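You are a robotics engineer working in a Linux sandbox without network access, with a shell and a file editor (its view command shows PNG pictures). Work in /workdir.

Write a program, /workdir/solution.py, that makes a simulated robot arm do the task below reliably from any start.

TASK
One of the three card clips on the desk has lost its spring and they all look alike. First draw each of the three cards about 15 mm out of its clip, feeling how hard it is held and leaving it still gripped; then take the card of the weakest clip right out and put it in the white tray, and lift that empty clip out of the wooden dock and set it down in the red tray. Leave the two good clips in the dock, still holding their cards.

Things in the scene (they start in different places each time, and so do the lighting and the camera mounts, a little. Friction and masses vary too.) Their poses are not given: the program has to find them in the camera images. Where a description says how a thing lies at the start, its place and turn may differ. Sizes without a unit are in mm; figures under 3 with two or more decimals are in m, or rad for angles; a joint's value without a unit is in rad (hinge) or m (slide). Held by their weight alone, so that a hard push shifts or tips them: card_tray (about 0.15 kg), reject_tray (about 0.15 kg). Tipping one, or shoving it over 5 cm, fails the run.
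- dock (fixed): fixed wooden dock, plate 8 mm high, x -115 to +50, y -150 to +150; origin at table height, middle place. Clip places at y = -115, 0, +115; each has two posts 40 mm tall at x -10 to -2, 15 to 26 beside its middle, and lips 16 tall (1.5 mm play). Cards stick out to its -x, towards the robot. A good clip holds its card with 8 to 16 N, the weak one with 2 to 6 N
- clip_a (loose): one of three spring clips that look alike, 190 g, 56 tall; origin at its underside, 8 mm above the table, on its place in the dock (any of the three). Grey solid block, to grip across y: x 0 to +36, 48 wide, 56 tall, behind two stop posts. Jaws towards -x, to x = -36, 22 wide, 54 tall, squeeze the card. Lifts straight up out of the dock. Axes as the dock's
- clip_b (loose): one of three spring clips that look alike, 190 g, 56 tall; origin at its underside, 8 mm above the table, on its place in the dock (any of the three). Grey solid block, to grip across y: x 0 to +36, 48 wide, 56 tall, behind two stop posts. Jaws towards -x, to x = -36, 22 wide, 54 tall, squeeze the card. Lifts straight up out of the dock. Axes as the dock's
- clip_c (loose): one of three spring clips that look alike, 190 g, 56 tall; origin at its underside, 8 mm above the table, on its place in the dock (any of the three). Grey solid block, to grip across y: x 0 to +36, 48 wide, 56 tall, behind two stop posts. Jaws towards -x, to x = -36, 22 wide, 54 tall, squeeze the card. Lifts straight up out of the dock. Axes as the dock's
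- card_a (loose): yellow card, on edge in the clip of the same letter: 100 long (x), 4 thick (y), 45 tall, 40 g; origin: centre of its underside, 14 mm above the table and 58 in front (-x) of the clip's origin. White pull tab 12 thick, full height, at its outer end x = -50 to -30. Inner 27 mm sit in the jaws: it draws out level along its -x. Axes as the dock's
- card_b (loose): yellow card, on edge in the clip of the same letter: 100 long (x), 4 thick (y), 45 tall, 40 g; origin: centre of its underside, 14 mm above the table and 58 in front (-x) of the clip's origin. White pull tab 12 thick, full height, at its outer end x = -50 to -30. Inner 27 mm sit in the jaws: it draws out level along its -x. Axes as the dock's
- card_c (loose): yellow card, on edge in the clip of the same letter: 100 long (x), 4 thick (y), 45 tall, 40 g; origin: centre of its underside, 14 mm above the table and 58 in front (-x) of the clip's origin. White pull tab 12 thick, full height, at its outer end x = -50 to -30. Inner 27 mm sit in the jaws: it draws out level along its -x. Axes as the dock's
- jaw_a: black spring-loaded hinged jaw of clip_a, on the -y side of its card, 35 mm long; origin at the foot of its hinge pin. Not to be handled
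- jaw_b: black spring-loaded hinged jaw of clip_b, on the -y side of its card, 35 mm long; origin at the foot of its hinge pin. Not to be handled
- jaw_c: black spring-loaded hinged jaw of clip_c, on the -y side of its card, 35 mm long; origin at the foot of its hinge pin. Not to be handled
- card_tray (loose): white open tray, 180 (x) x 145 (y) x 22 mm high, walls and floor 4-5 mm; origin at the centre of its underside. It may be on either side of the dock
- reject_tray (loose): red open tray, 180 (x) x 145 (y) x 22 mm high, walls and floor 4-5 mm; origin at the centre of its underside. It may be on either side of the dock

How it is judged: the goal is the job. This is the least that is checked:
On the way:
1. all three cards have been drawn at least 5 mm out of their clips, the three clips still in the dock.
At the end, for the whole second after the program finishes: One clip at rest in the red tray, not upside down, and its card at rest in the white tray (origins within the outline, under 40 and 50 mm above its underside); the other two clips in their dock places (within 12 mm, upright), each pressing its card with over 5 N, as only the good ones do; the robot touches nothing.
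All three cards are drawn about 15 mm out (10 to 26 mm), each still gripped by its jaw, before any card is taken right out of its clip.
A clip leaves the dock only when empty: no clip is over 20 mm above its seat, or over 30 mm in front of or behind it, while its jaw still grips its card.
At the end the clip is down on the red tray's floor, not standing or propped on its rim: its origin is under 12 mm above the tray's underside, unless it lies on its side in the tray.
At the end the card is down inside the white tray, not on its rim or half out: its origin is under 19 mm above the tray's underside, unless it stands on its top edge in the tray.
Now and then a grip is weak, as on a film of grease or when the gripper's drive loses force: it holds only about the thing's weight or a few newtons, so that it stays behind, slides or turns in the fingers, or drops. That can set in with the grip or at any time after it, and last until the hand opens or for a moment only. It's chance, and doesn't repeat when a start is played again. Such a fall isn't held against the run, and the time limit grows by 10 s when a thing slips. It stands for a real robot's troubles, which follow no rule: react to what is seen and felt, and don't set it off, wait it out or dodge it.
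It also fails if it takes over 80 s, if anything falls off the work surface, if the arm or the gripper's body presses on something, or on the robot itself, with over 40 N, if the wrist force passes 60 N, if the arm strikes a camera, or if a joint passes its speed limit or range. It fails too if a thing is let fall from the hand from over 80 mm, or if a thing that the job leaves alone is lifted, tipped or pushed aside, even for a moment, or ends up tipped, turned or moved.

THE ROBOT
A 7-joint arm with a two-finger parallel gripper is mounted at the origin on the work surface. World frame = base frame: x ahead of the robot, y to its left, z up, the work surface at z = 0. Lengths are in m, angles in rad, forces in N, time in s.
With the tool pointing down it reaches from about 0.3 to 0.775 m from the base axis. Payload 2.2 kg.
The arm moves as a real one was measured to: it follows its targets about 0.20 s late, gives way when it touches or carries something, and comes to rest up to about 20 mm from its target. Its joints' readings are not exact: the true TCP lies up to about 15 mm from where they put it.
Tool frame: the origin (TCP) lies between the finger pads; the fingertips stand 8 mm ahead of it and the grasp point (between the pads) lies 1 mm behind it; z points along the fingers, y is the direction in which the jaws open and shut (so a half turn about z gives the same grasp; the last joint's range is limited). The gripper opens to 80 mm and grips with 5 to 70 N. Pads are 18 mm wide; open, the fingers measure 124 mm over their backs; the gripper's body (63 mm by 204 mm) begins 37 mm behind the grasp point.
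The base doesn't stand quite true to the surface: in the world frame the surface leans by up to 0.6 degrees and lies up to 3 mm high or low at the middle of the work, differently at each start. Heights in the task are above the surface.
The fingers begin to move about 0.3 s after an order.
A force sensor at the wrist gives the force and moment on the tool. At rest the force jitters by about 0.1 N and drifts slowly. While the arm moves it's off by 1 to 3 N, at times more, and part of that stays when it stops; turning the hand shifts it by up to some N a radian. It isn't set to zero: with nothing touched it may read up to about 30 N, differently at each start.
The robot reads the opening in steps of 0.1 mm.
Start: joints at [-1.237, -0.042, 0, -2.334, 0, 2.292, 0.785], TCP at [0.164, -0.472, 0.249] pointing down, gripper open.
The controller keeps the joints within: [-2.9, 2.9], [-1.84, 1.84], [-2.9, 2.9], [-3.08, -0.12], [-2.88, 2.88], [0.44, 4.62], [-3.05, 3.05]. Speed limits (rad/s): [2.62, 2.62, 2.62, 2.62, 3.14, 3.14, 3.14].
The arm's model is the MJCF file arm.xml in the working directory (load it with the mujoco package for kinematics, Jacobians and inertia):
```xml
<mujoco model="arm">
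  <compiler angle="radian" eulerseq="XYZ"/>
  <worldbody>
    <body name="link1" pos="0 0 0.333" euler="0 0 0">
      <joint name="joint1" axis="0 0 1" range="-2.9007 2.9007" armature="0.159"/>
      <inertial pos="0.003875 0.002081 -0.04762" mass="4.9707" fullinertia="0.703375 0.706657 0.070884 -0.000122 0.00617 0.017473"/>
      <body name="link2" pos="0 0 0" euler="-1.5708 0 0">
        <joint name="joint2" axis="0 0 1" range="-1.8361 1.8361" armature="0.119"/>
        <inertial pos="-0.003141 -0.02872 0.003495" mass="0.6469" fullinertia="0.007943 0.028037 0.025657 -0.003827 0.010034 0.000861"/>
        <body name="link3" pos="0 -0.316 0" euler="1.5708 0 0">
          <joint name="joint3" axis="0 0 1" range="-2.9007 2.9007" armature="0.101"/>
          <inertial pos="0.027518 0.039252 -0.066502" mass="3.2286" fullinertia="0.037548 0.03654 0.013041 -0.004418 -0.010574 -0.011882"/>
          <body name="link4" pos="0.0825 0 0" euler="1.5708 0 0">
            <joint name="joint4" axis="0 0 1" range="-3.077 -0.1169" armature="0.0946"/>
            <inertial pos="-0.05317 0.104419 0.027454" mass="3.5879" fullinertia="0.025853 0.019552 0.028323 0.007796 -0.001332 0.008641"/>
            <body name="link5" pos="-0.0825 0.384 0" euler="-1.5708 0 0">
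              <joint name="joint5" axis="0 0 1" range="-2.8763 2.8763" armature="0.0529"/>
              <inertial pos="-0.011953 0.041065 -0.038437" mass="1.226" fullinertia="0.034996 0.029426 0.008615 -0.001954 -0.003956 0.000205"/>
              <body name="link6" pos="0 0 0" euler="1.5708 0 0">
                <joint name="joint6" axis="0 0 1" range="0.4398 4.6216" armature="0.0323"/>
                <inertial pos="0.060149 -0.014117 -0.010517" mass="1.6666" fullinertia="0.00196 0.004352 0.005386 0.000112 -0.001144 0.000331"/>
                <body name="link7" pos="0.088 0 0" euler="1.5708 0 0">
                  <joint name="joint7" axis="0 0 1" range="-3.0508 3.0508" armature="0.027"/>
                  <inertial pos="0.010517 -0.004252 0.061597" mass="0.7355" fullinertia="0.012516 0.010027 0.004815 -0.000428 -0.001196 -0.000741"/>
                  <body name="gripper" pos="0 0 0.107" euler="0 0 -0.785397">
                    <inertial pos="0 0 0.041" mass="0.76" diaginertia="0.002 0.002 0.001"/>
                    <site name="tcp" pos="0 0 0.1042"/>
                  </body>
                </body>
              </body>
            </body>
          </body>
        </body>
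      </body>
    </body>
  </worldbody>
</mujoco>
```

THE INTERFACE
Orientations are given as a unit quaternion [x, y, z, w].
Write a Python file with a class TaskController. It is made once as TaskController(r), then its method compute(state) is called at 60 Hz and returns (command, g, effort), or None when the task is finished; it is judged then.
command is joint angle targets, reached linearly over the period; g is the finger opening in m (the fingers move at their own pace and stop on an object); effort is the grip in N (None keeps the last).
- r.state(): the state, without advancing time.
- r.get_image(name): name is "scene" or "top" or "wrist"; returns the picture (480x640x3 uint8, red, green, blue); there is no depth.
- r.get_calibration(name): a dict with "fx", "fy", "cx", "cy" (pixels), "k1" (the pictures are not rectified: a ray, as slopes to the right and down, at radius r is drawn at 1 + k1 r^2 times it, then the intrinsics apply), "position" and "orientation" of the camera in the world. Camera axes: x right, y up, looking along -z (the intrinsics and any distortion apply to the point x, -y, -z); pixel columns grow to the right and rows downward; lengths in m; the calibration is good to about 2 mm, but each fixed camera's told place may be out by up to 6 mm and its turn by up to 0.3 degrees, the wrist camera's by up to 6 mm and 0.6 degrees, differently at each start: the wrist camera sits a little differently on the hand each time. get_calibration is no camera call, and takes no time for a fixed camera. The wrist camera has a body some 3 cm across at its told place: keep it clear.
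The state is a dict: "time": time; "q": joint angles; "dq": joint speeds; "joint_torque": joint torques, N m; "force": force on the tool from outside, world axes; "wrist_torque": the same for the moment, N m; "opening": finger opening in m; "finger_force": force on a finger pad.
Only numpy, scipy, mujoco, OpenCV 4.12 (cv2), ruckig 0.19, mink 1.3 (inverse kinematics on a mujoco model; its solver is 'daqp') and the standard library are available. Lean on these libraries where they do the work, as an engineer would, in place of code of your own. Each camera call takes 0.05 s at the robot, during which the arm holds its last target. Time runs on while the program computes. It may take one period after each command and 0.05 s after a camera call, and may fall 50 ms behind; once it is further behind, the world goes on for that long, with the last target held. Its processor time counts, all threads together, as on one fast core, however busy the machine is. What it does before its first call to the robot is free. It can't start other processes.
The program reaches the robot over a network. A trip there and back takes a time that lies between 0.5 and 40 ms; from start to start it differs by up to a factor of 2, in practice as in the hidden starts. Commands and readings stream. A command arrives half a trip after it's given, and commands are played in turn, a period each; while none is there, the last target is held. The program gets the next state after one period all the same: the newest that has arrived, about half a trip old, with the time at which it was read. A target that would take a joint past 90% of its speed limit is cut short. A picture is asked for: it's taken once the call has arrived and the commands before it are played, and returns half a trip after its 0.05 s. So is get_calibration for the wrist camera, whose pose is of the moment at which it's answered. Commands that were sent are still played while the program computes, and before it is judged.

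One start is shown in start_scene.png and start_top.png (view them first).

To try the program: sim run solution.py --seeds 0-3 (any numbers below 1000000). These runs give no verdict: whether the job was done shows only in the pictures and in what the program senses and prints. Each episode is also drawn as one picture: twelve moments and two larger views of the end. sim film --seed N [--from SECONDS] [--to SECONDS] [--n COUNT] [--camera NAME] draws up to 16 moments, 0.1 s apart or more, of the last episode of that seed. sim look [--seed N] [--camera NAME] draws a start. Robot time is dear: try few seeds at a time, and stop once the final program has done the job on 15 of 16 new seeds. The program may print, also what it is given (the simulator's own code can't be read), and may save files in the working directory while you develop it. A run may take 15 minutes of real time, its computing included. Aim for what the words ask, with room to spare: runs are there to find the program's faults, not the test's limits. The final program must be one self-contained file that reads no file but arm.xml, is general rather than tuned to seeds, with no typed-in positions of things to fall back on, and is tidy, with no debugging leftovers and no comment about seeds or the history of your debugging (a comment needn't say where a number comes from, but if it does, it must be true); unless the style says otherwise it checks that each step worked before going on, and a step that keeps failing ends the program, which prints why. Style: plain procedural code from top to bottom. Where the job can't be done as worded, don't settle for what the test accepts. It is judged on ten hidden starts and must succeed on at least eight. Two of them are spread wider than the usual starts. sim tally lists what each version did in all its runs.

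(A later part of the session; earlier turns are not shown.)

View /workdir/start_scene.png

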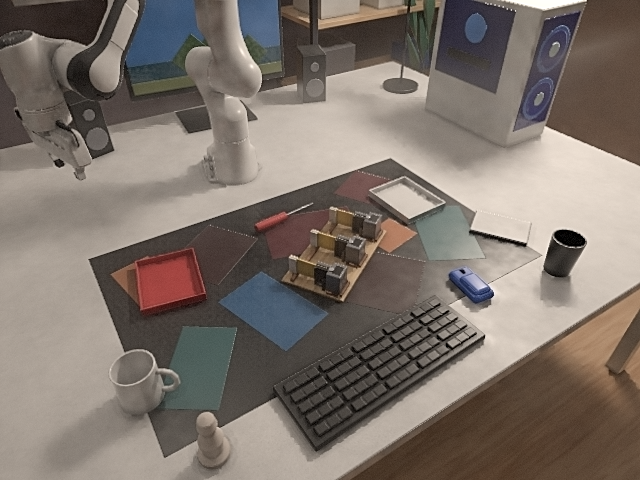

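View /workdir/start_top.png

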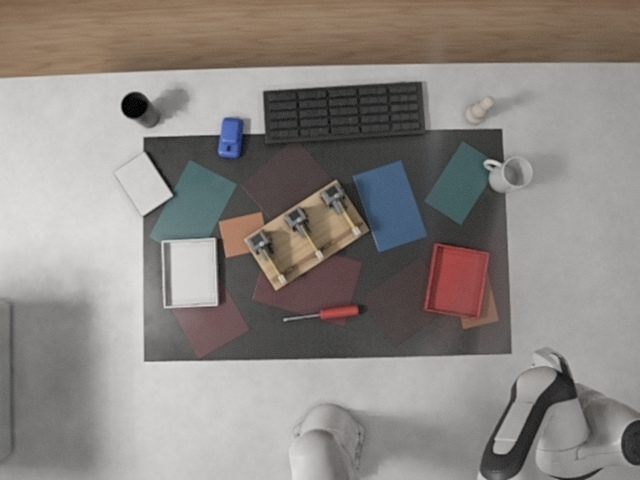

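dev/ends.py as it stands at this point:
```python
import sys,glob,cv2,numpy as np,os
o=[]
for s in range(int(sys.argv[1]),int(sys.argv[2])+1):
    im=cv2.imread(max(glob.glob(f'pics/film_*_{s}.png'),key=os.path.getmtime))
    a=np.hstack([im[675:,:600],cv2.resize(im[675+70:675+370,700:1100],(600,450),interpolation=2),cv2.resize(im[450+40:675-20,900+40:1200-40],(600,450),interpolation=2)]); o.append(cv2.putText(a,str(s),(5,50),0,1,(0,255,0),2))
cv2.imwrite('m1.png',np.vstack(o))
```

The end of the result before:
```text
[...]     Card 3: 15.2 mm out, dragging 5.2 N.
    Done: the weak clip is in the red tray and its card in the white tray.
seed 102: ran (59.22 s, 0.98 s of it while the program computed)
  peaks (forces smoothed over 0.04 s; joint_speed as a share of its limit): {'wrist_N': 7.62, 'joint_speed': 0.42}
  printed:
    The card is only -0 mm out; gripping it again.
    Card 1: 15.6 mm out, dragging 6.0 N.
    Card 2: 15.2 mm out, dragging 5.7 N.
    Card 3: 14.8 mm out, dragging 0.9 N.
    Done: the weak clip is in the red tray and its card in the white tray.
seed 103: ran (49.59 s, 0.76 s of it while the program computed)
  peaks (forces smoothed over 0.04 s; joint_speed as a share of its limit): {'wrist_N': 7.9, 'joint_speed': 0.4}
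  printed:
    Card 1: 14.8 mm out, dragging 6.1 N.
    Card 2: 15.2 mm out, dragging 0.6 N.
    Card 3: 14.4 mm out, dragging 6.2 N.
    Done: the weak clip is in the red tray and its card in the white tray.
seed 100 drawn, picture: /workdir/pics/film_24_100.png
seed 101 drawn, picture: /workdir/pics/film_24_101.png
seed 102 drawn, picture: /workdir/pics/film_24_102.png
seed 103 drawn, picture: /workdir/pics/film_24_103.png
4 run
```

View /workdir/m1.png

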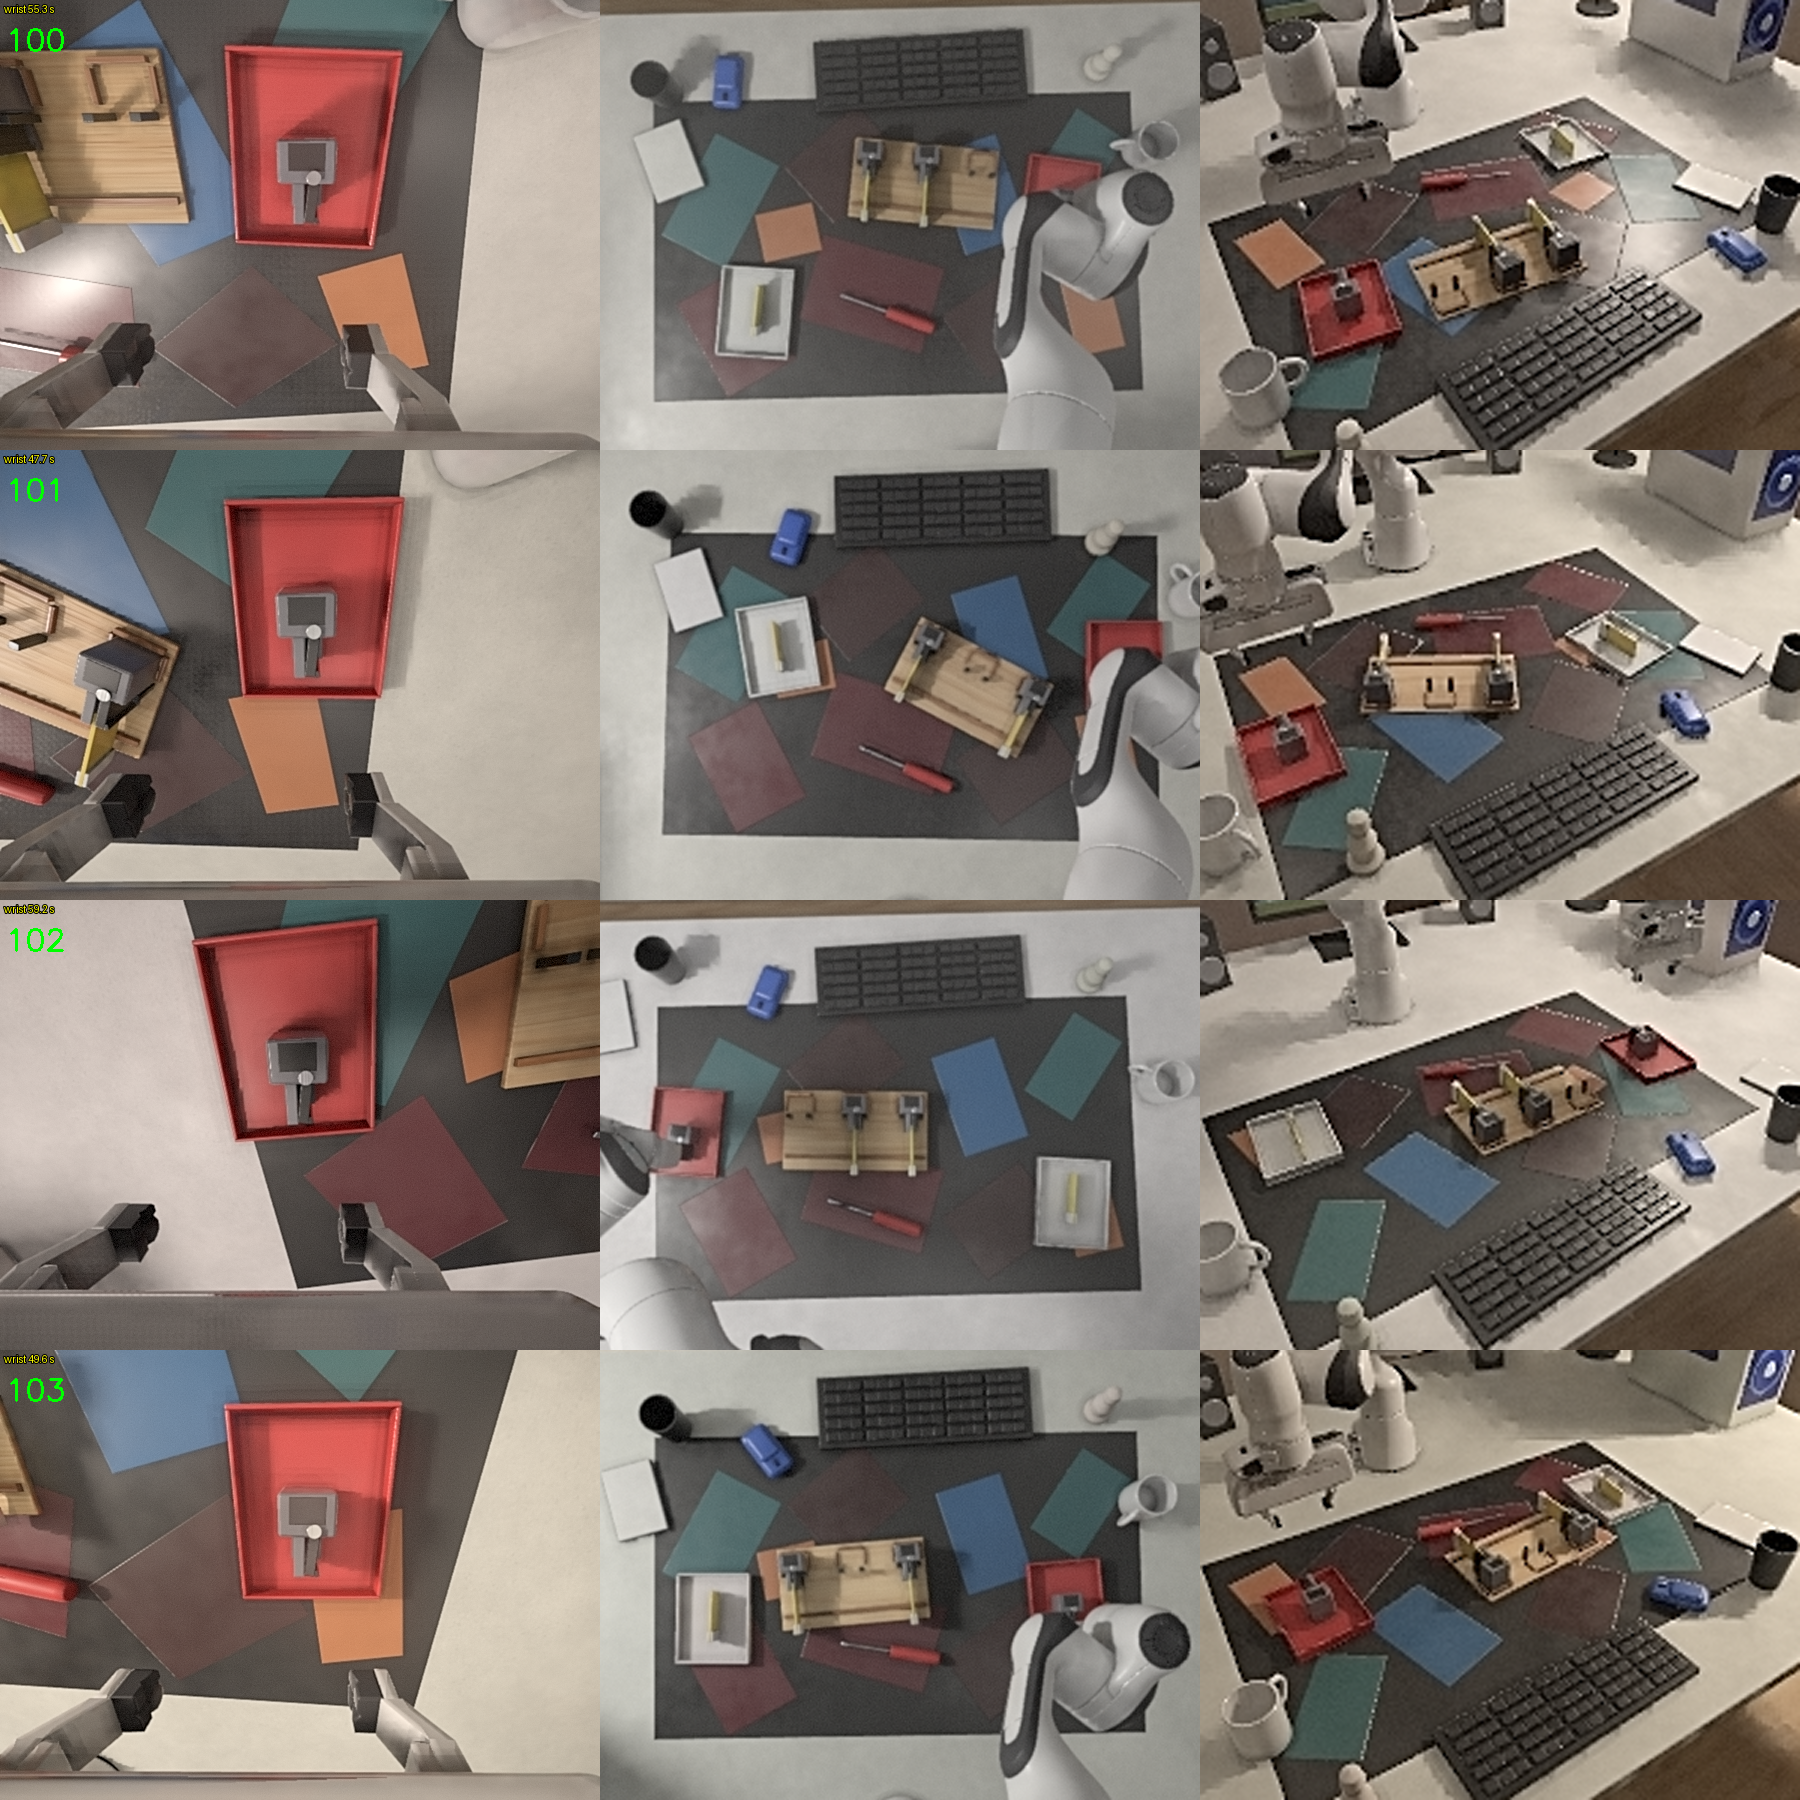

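```bash
cd /workdir; sim run solution.py --seeds 104-107 | grep -v drawn; python dev/ends.py 104 107
```

View /workdir/m1.png

```text
seed 104: ran (48.32 s, 0.62 s of it while the program computed)
  peaks (forces smoothed over 0.04 s; joint_speed as a share of its limit): {'wrist_N': 7.75, 'joint_speed': 0.4}
  printed:
    Card 1: 15.2 mm out, dragging 5.7 N.
    Card 2: 14.8 mm out, dragging 5.6 N.
    Card 3: 15.2 mm out, dragging 0.8 N.
    Done: the weak clip is in the red tray and its card in the white tray.
seed 105: ran (56.08 s, 0.81 s of it while the program computed)
  peaks (forces smoothed over 0.04 s; joint_speed as a share of its limit): {'wrist_N': 6.99, 'joint_speed': 0.41}
  printed:
    The card is only -0 mm out; gripping it again.
    Card 1: 16.0 mm out, dragging 0.7 N.
    Card 2: 14.4 mm out, dragging 5.4 N.
    Card 3: 14.8 mm out, dragging 5.2 N.
    Done: the weak clip is in the red tray and its card in the white tray.
seed 106: ran (48.69 s, 0.78 s of it while the program computed)
  peaks (forces smoothed over 0.04 s; joint_speed as a share of its limit): {'wrist_N': 8.07, 'joint_speed': 0.4}
  printed:
    Card 1: 14.4 mm out, dragging 6.5 N.
    Card 2: 15.2 mm out, dragging 5.5 N.
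    Card 3: 15.2 mm out, dragging 0.7 N.
    Done: the weak clip is in the red tray and its card in the white tray.
seed 107: ran (53.97 s, 0.44 s of it while the program computed)
  peaks (forces smoothed over 0.04 s; joint_speed as a share of its limit): {'wrist_N': 9.03, 'joint_speed': 0.38}
  printed:
    Card 1: 14.0 mm out, dragging 5.8 N.
    Card 2: 15.6 mm out, dragging 0.7 N.
    The card is only -0 mm out; gripping it again.
    Card 3: 16.0 mm out, dragging 5.2 N.
    Done: the weak clip is in the red tray and its card in the white tray.
4 run
```

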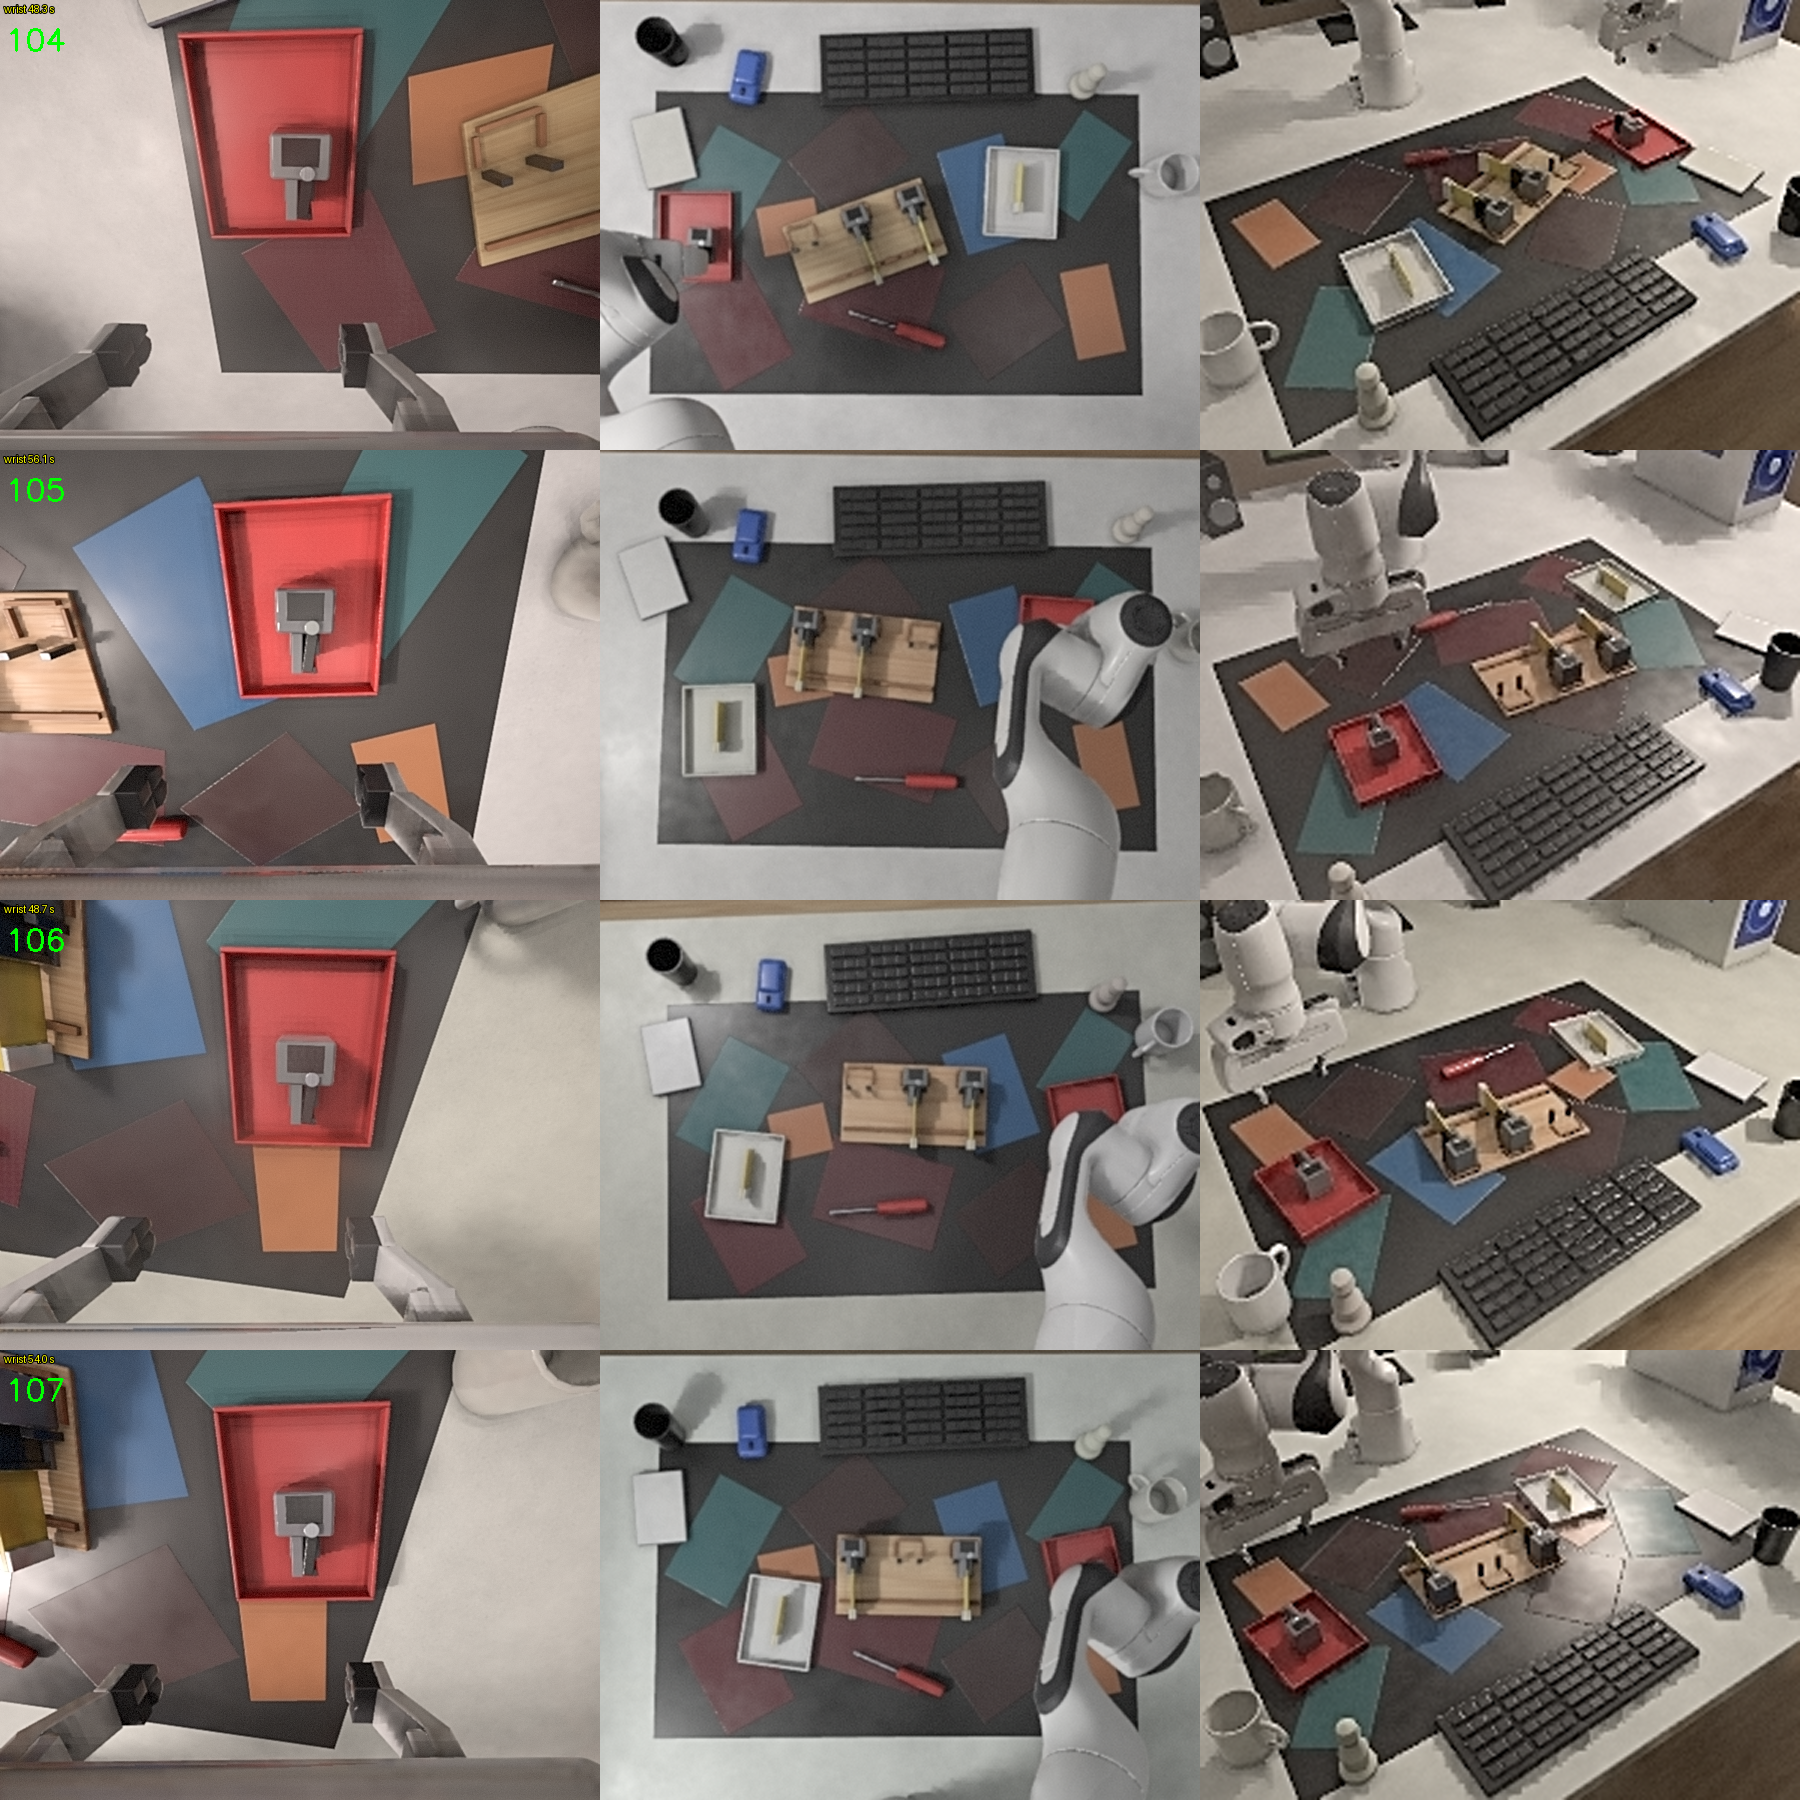

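```bash
cd /workdir; sim film --seed 107 --from 17.5 --to 22 --n 12 --camera wrist | tee /tmp/f; cp $(grep -o '/workdir.*png' /tmp/f) m2.png; sim run solution.py --seeds 108-111 | grep -v drawn; python dev/ends.py 108 111
```

View /workdir/m2.png

View /workdir/m1.png

```text
picture: /workdir/pics/part_0_107.png
seed 108: ran (47.93 s, 1.1 s of it while the program computed)
  peaks (forces smoothed over 0.04 s; joint_speed as a share of its limit): {'wrist_N': 7.05, 'joint_speed': 0.36}
  printed:
    Card 1: 14.4 mm out, dragging 5.4 N.
    Card 2: 15.2 mm out, dragging 1.1 N.
    Card 3: 14.8 mm out, dragging 5.1 N.
    Done: the weak clip is in the red tray and its card in the white tray.
seed 109: ran (57.48 s, 1.12 s of it while the program computed)
  peaks (forces smoothed over 0.04 s; joint_speed as a share of its limit): {'wrist_N': 10.69, 'joint_speed': 0.34}
  printed:
    The card is only -0 mm out; gripping it again.
    Card 1: 16.0 mm out, dragging 6.2 N.
    Card 2: 14.8 mm out, dragging 1.3 N.
    Card 3: 14.4 mm out, dragging 6.6 N.
    The card slipped; gripping it again.
    Done: the weak clip is in the red tray and its card in the white tray.
seed 110: ran (57.99 s, 1.22 s of it while the program computed)
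  peaks (forces smoothed over 0.04 s; joint_speed as a share of its limit): {'wrist_N': 7.31, 'joint_speed': 0.41}
  printed:
    The card is only -1 mm out; gripping it again.
    The card is only -1 mm out; gripping it again.
    Card 1: 16.4 mm out, dragging 6.0 N.
    Card 2: 14.8 mm out, dragging 5.8 N.
    Card 3: 14.4 mm out, dragging 0.9 N.
    Done: the weak clip is in the red tray and its card in the white tray.
seed 111: ran (56.93 s, 0.76 s of it while the program computed)
  peaks (forces smoothed over 0.04 s; joint_speed as a share of its limit): {'wrist_N': 7.76, 'joint_speed': 0.52}
  printed:
    Card 1: 14.8 mm out, dragging 6.1 N.
    The card is only 0 mm out; gripping it again.
    Card 2: 16.4 mm out, dragging 1.0 N.
    Card 3: 14.8 mm out, dragging 5.5 N.
    The card slipped; gripping it again.
    Done: the weak clip is in the red tray and its card in the white tray.
4 run
```

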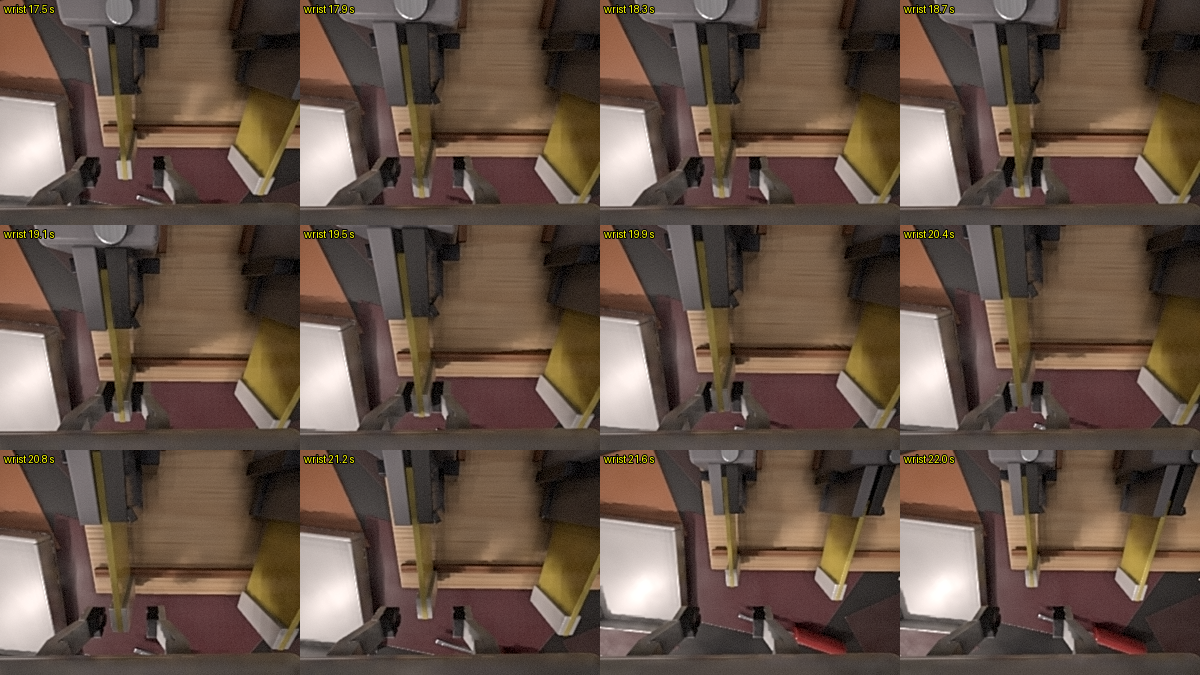

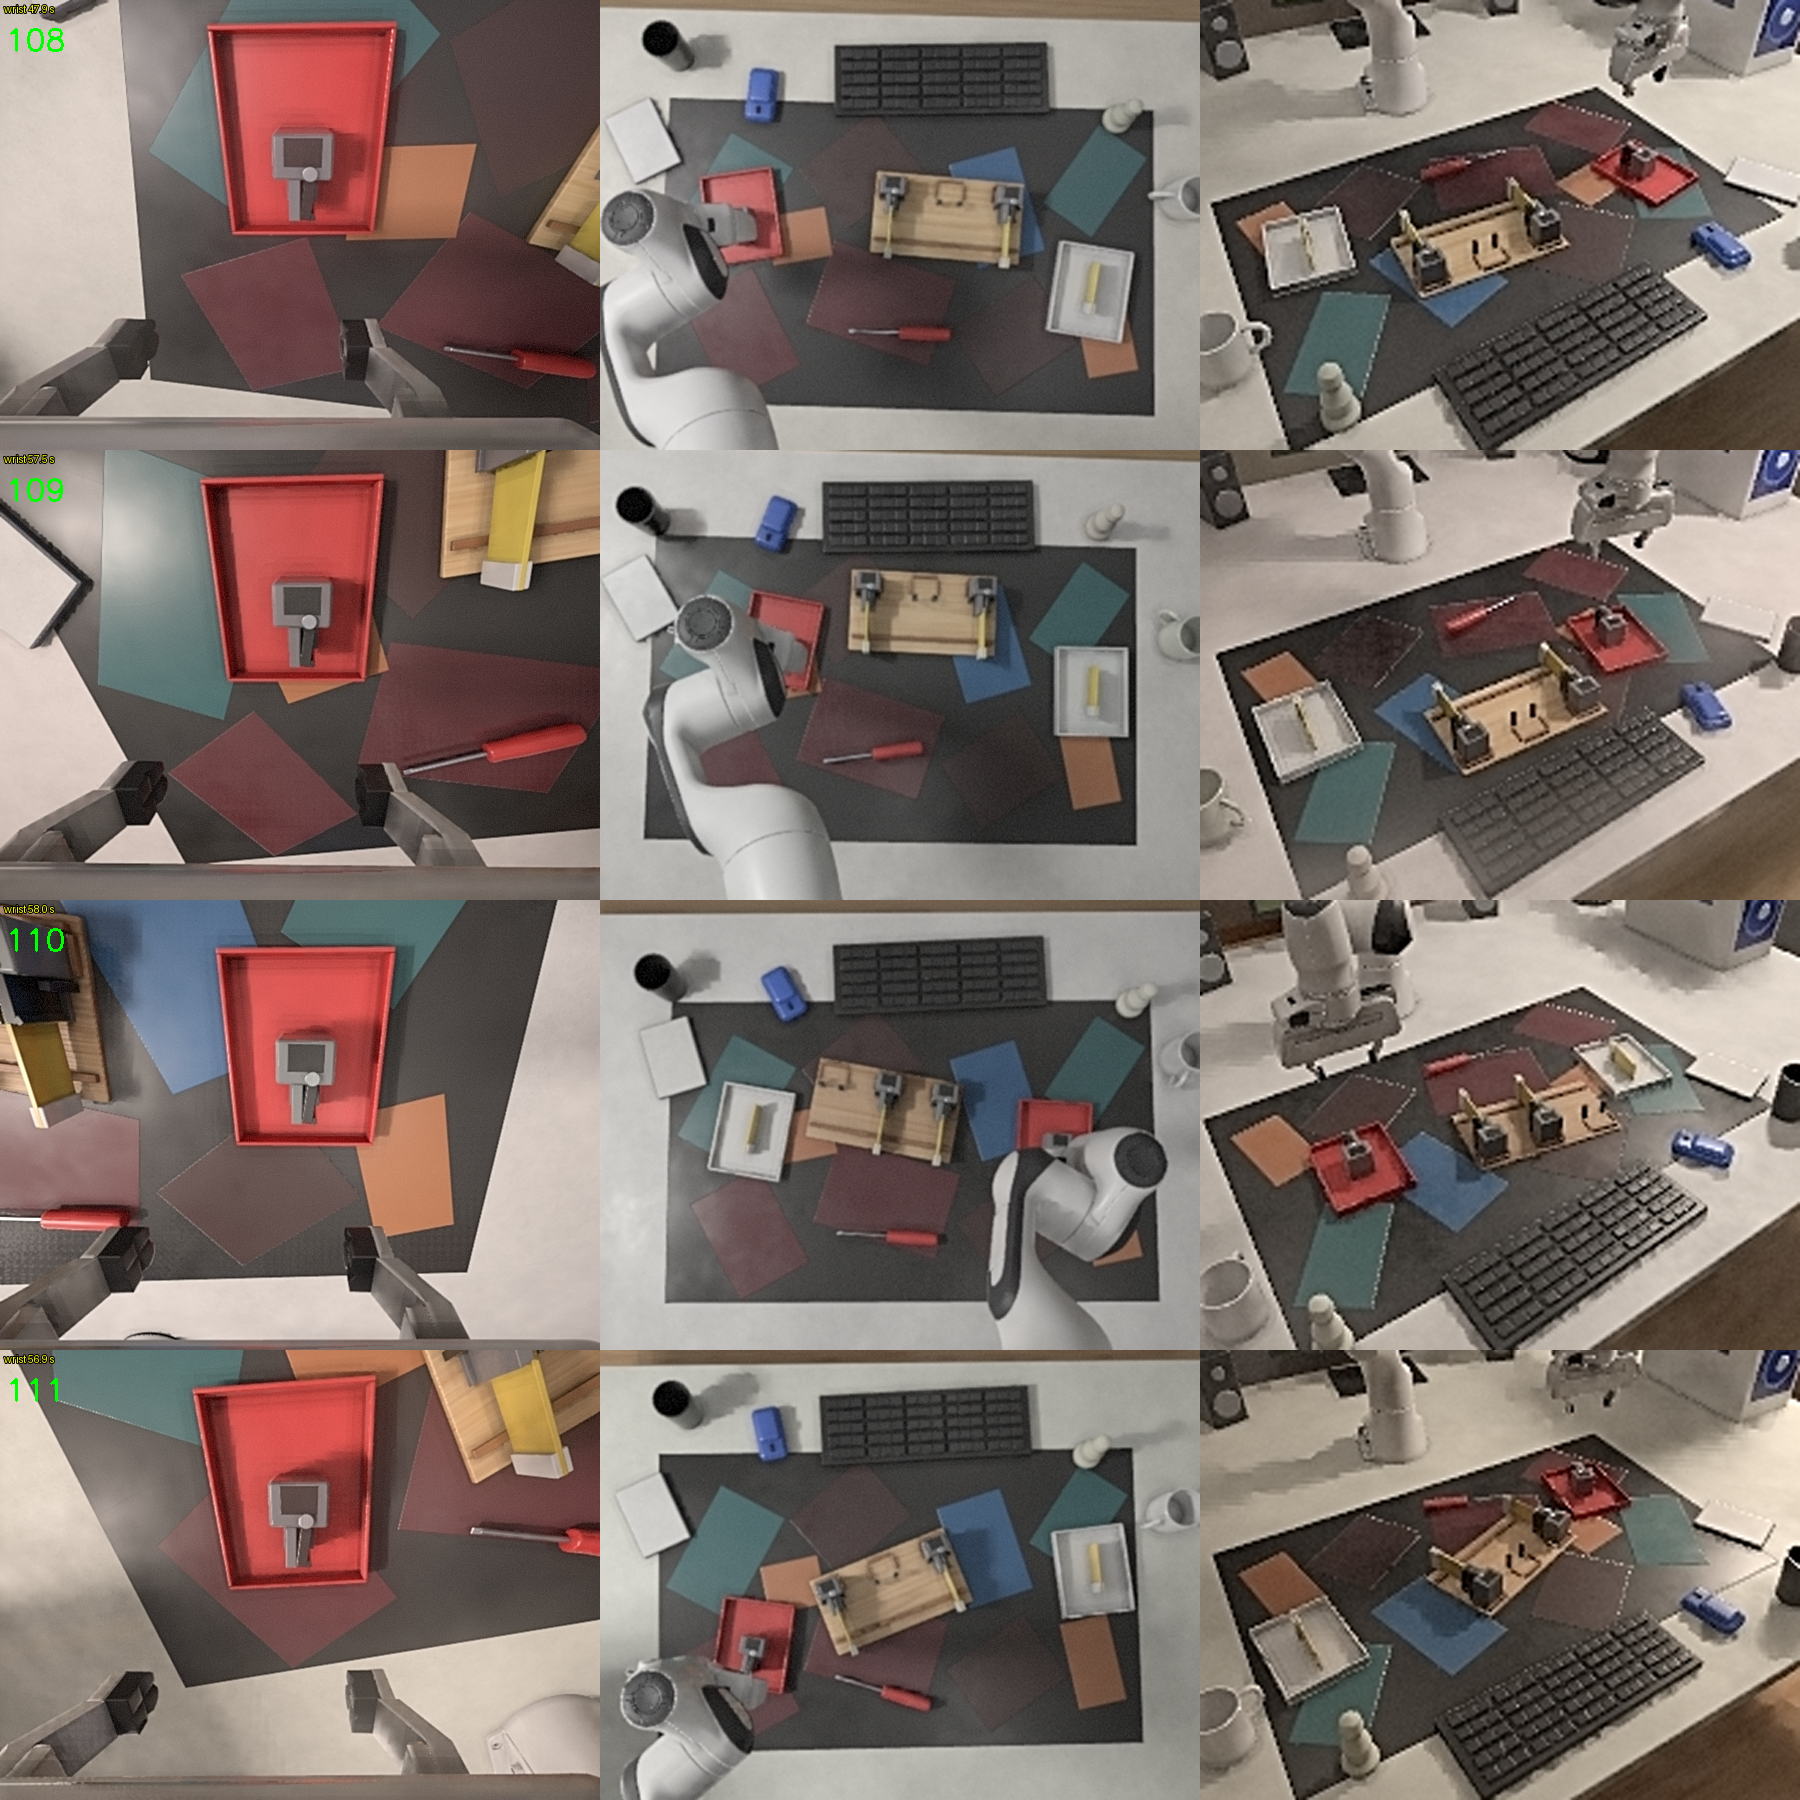

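```bash
cd /workdir; sim run solution.py --seeds 112-115 | grep -v drawn; python dev/ends.py 112 115; sim tally solution.py | tail -25; grep -n "print(" solution.py
```

View /workdir/m1.png

```text
seed 112: ran (57.28 s, 0.4 s of it while the program computed)
  peaks (forces smoothed over 0.04 s; joint_speed as a share of its limit): {'wrist_N': 7.42, 'joint_speed': 0.45}
  printed:
    Card 1: 14.4 mm out, dragging 6.8 N.
    The card is only -1 mm out; gripping it again.
    The card is only -1 mm out; gripping it again.
    Card 2: 16.0 mm out, dragging 6.5 N.
    Card 3: 14.8 mm out, dragging 1.1 N.
    Done: the weak clip is in the red tray and its card in the white tray.
seed 113: ran (49.59 s, 0.47 s of it while the program computed)
  peaks (forces smoothed over 0.04 s; joint_speed as a share of its limit): {'wrist_N': 6.18, 'joint_speed': 0.4}
  printed:
    Card 1: 15.2 mm out, dragging 1.0 N.
    Card 2: 14.8 mm out, dragging 6.1 N.
    Card 3: 14.8 mm out, dragging 5.7 N.
    Done: the weak clip is in the red tray and its card in the white tray.
seed 114: ran (59.33 s, 0.41 s of it while the program computed)
  peaks (forces smoothed over 0.04 s; joint_speed as a share of its limit): {'wrist_N': 9.98, 'joint_speed': 0.5}
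  printed:
    Card 1: 15.2 mm out, dragging 1.2 N.
    Card 2: 14.0 mm out, dragging 5.8 N.
    The card is only -0 mm out; gripping it again.
    Card 3: 15.6 mm out, dragging 6.2 N.
    The card slipped; gripping it again.
    Done: the weak clip is in the red tray and its card in the white tray.
seed 115: ran (48.93 s, 0.72 s of it while the program computed)
  peaks (forces smoothed over 0.04 s; joint_speed as a share of its limit): {'wrist_N': 8.71, 'joint_speed': 0.35}
  printed:
    Card 1: 14.8 mm out, dragging 5.5 N.
    Card 2: 14.8 mm out, dragging 1.0 N.
    Card 3: 14.8 mm out, dragging 5.2 N.
    Done: the weak clip is in the red tray and its card in the white tray.
4 run
version 1, dev/p0.py: 1 runs, on seeds 0; peak wrist force 0 N, highest fall 0 mm, largest shift of a thing to be left alone 0 mm
version 2, dev/p1.py: 1 runs, on seeds 0; peak wrist force 2 N, highest fall 0 mm, largest shift of a thing to be left alone 0 mm
version 3, dev/run.py: 1 runs, on seeds 0; peak wrist force 6 N, highest fall 0 mm, largest shift of a thing to be left alone 0 mm
version 4, dev/run.py: 3 runs, on seeds 1-3; peak wrist force 9 N, highest fall 0 mm, largest shift of a thing to be left alone 0 mm
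version 5, dev/run.py: 2 runs, on seeds 2-3; peak wrist force 9 N, highest fall 0 mm, largest shift of a thing to be left alone 0 mm
version 6, dev/run.py: 2 runs, on seeds 3-4; peak wrist force 8 N, highest fall 0 mm, largest shift of a thing to be left alone 0 mm
version 7, dev/run.py: 3 runs, on seeds 5-7; peak wrist force 24 N, highest fall 68 mm, largest shift of a thing to be left alone 0 mm
version 8, dev/run.py: 4 runs, on seeds 8-11; peak wrist force 15 N, highest fall 67 mm, largest shift of a thing to be left alone 0 mm
version 9, dev/run.py: 3 runs, on seeds 12-14; peak wrist force 10 N, highest fall 64 mm, largest shift of a thing to be left alone 0 mm
version 10, solution.py as it stands: 16 runs, on seeds 100-115; peak wrist force 11 N, highest fall 3 mm, largest shift of a thing to be left alone 0 mm
566:        print(f"The card is only {1000 * card.drawn:.0f} mm out; gripping it again.")
574:    print("The card slipped; gripping it again.")
631:        print("The grip is weak; gripping again.")
651:        print("The hand is empty; looking for what it lost.")
763:        print(f"Card {len(cards) + 1}: {1000 * card.drawn:.1f} mm out, dragging {card.drag:.1f} N.")
773:    print("Done: the weak clip is in the red tray and its card in the white tray.")
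789:            print(f"Stopped: {failure}")
```

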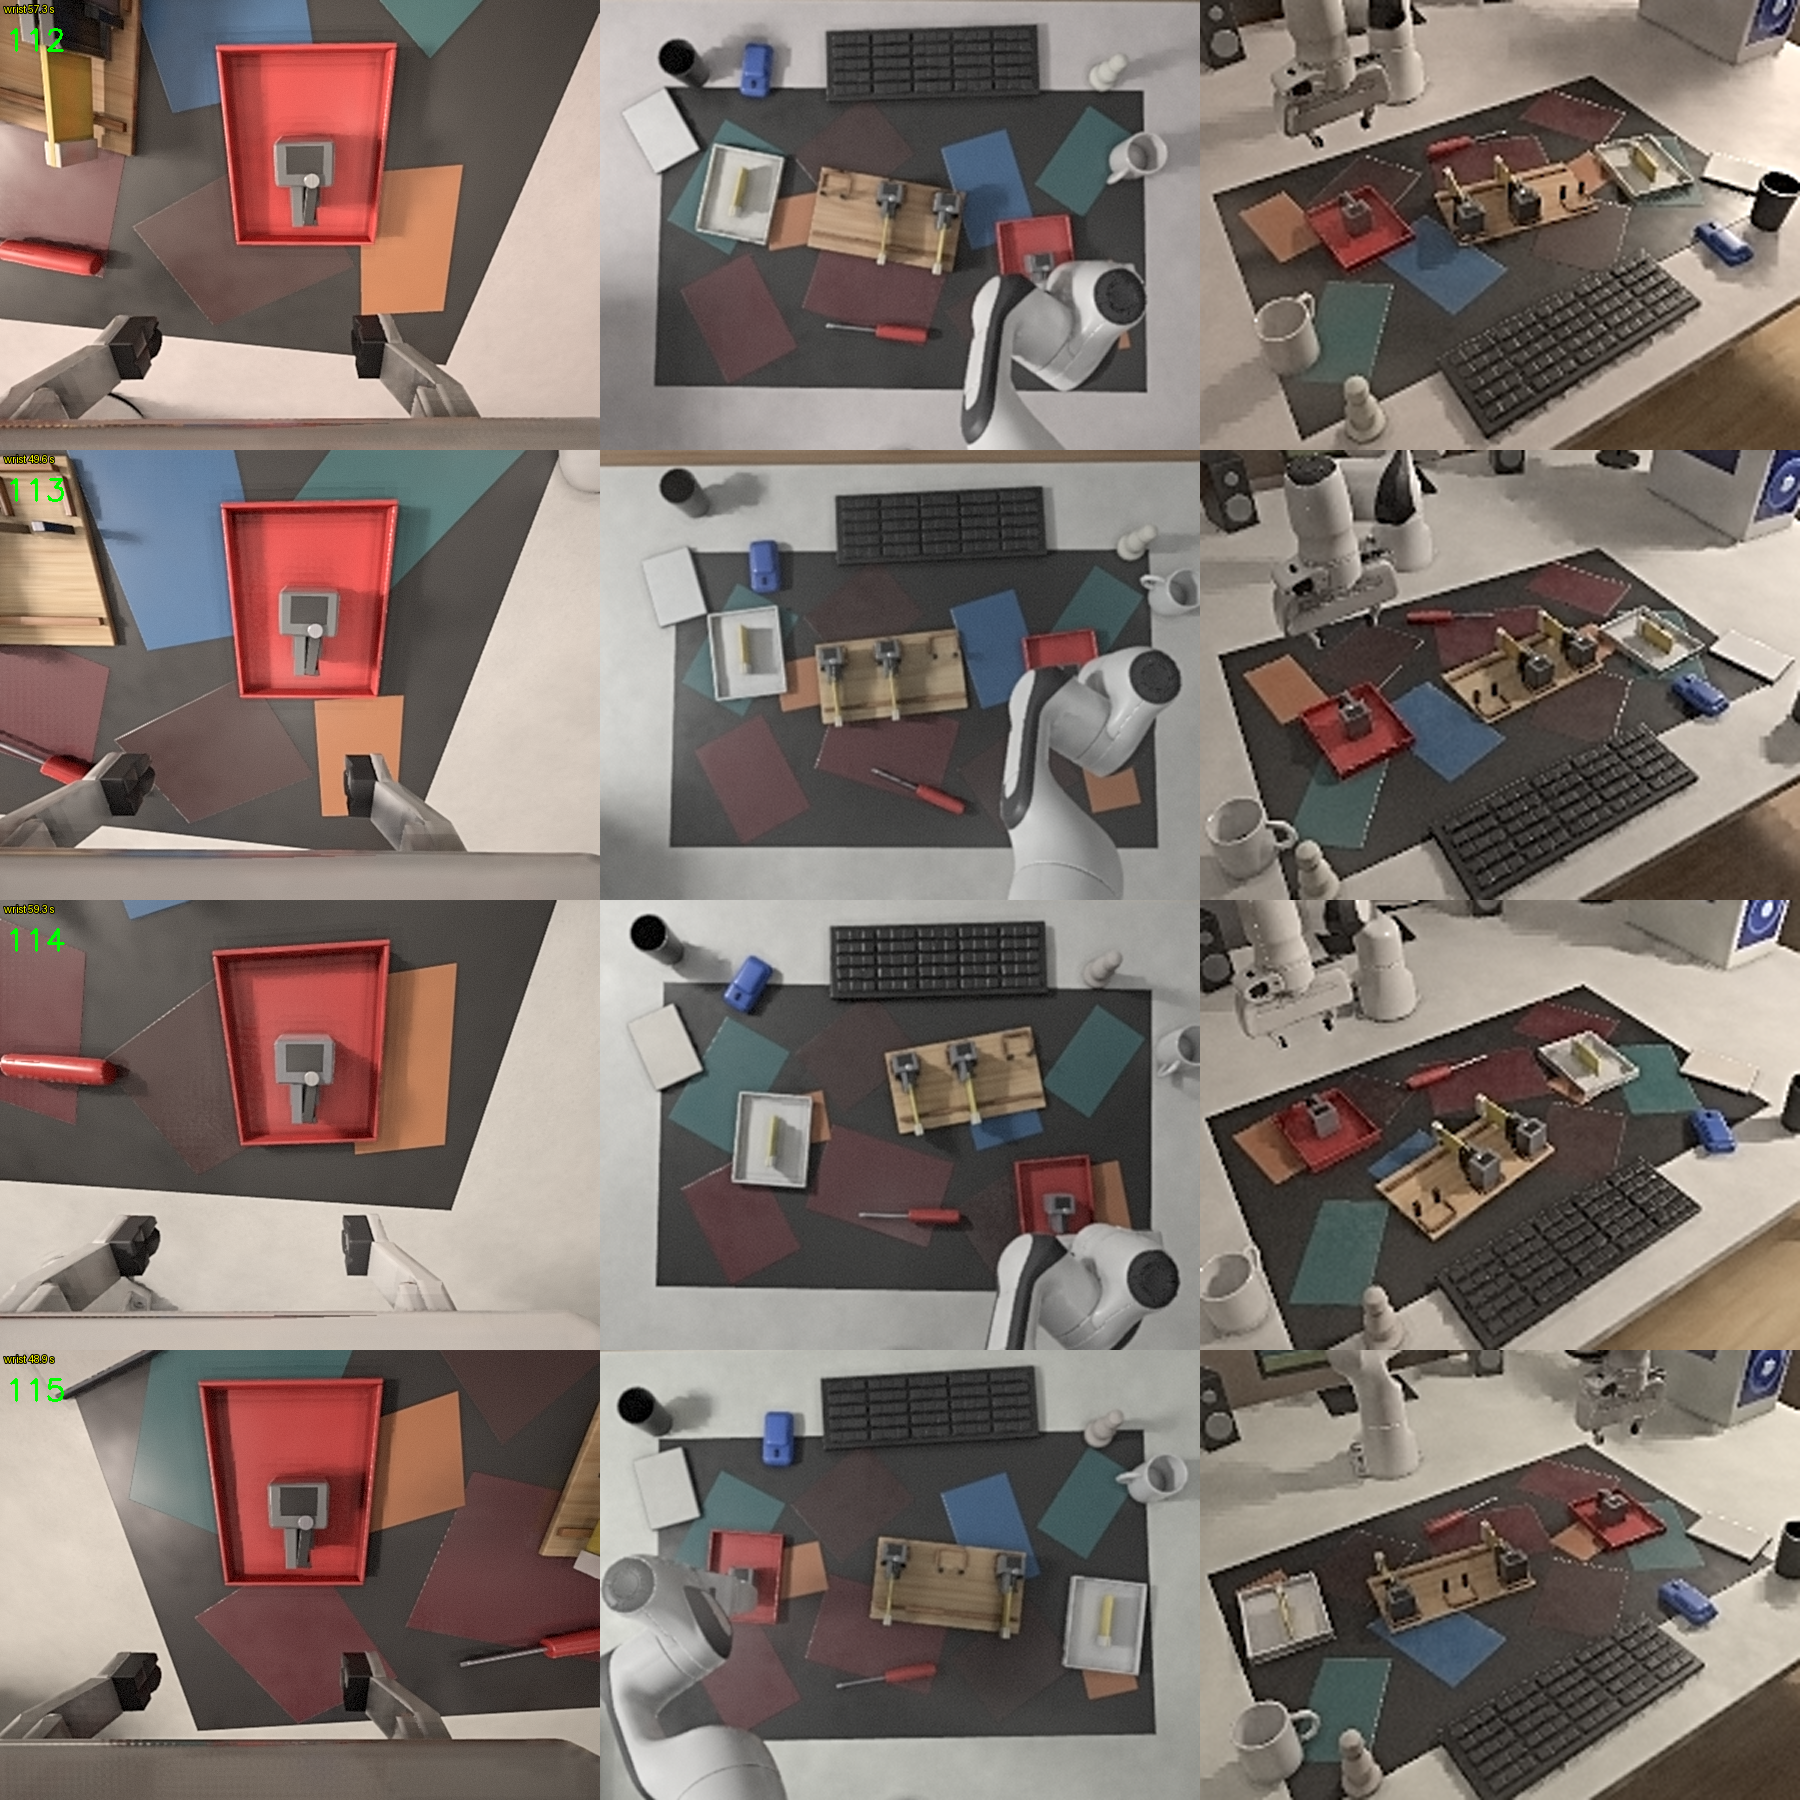

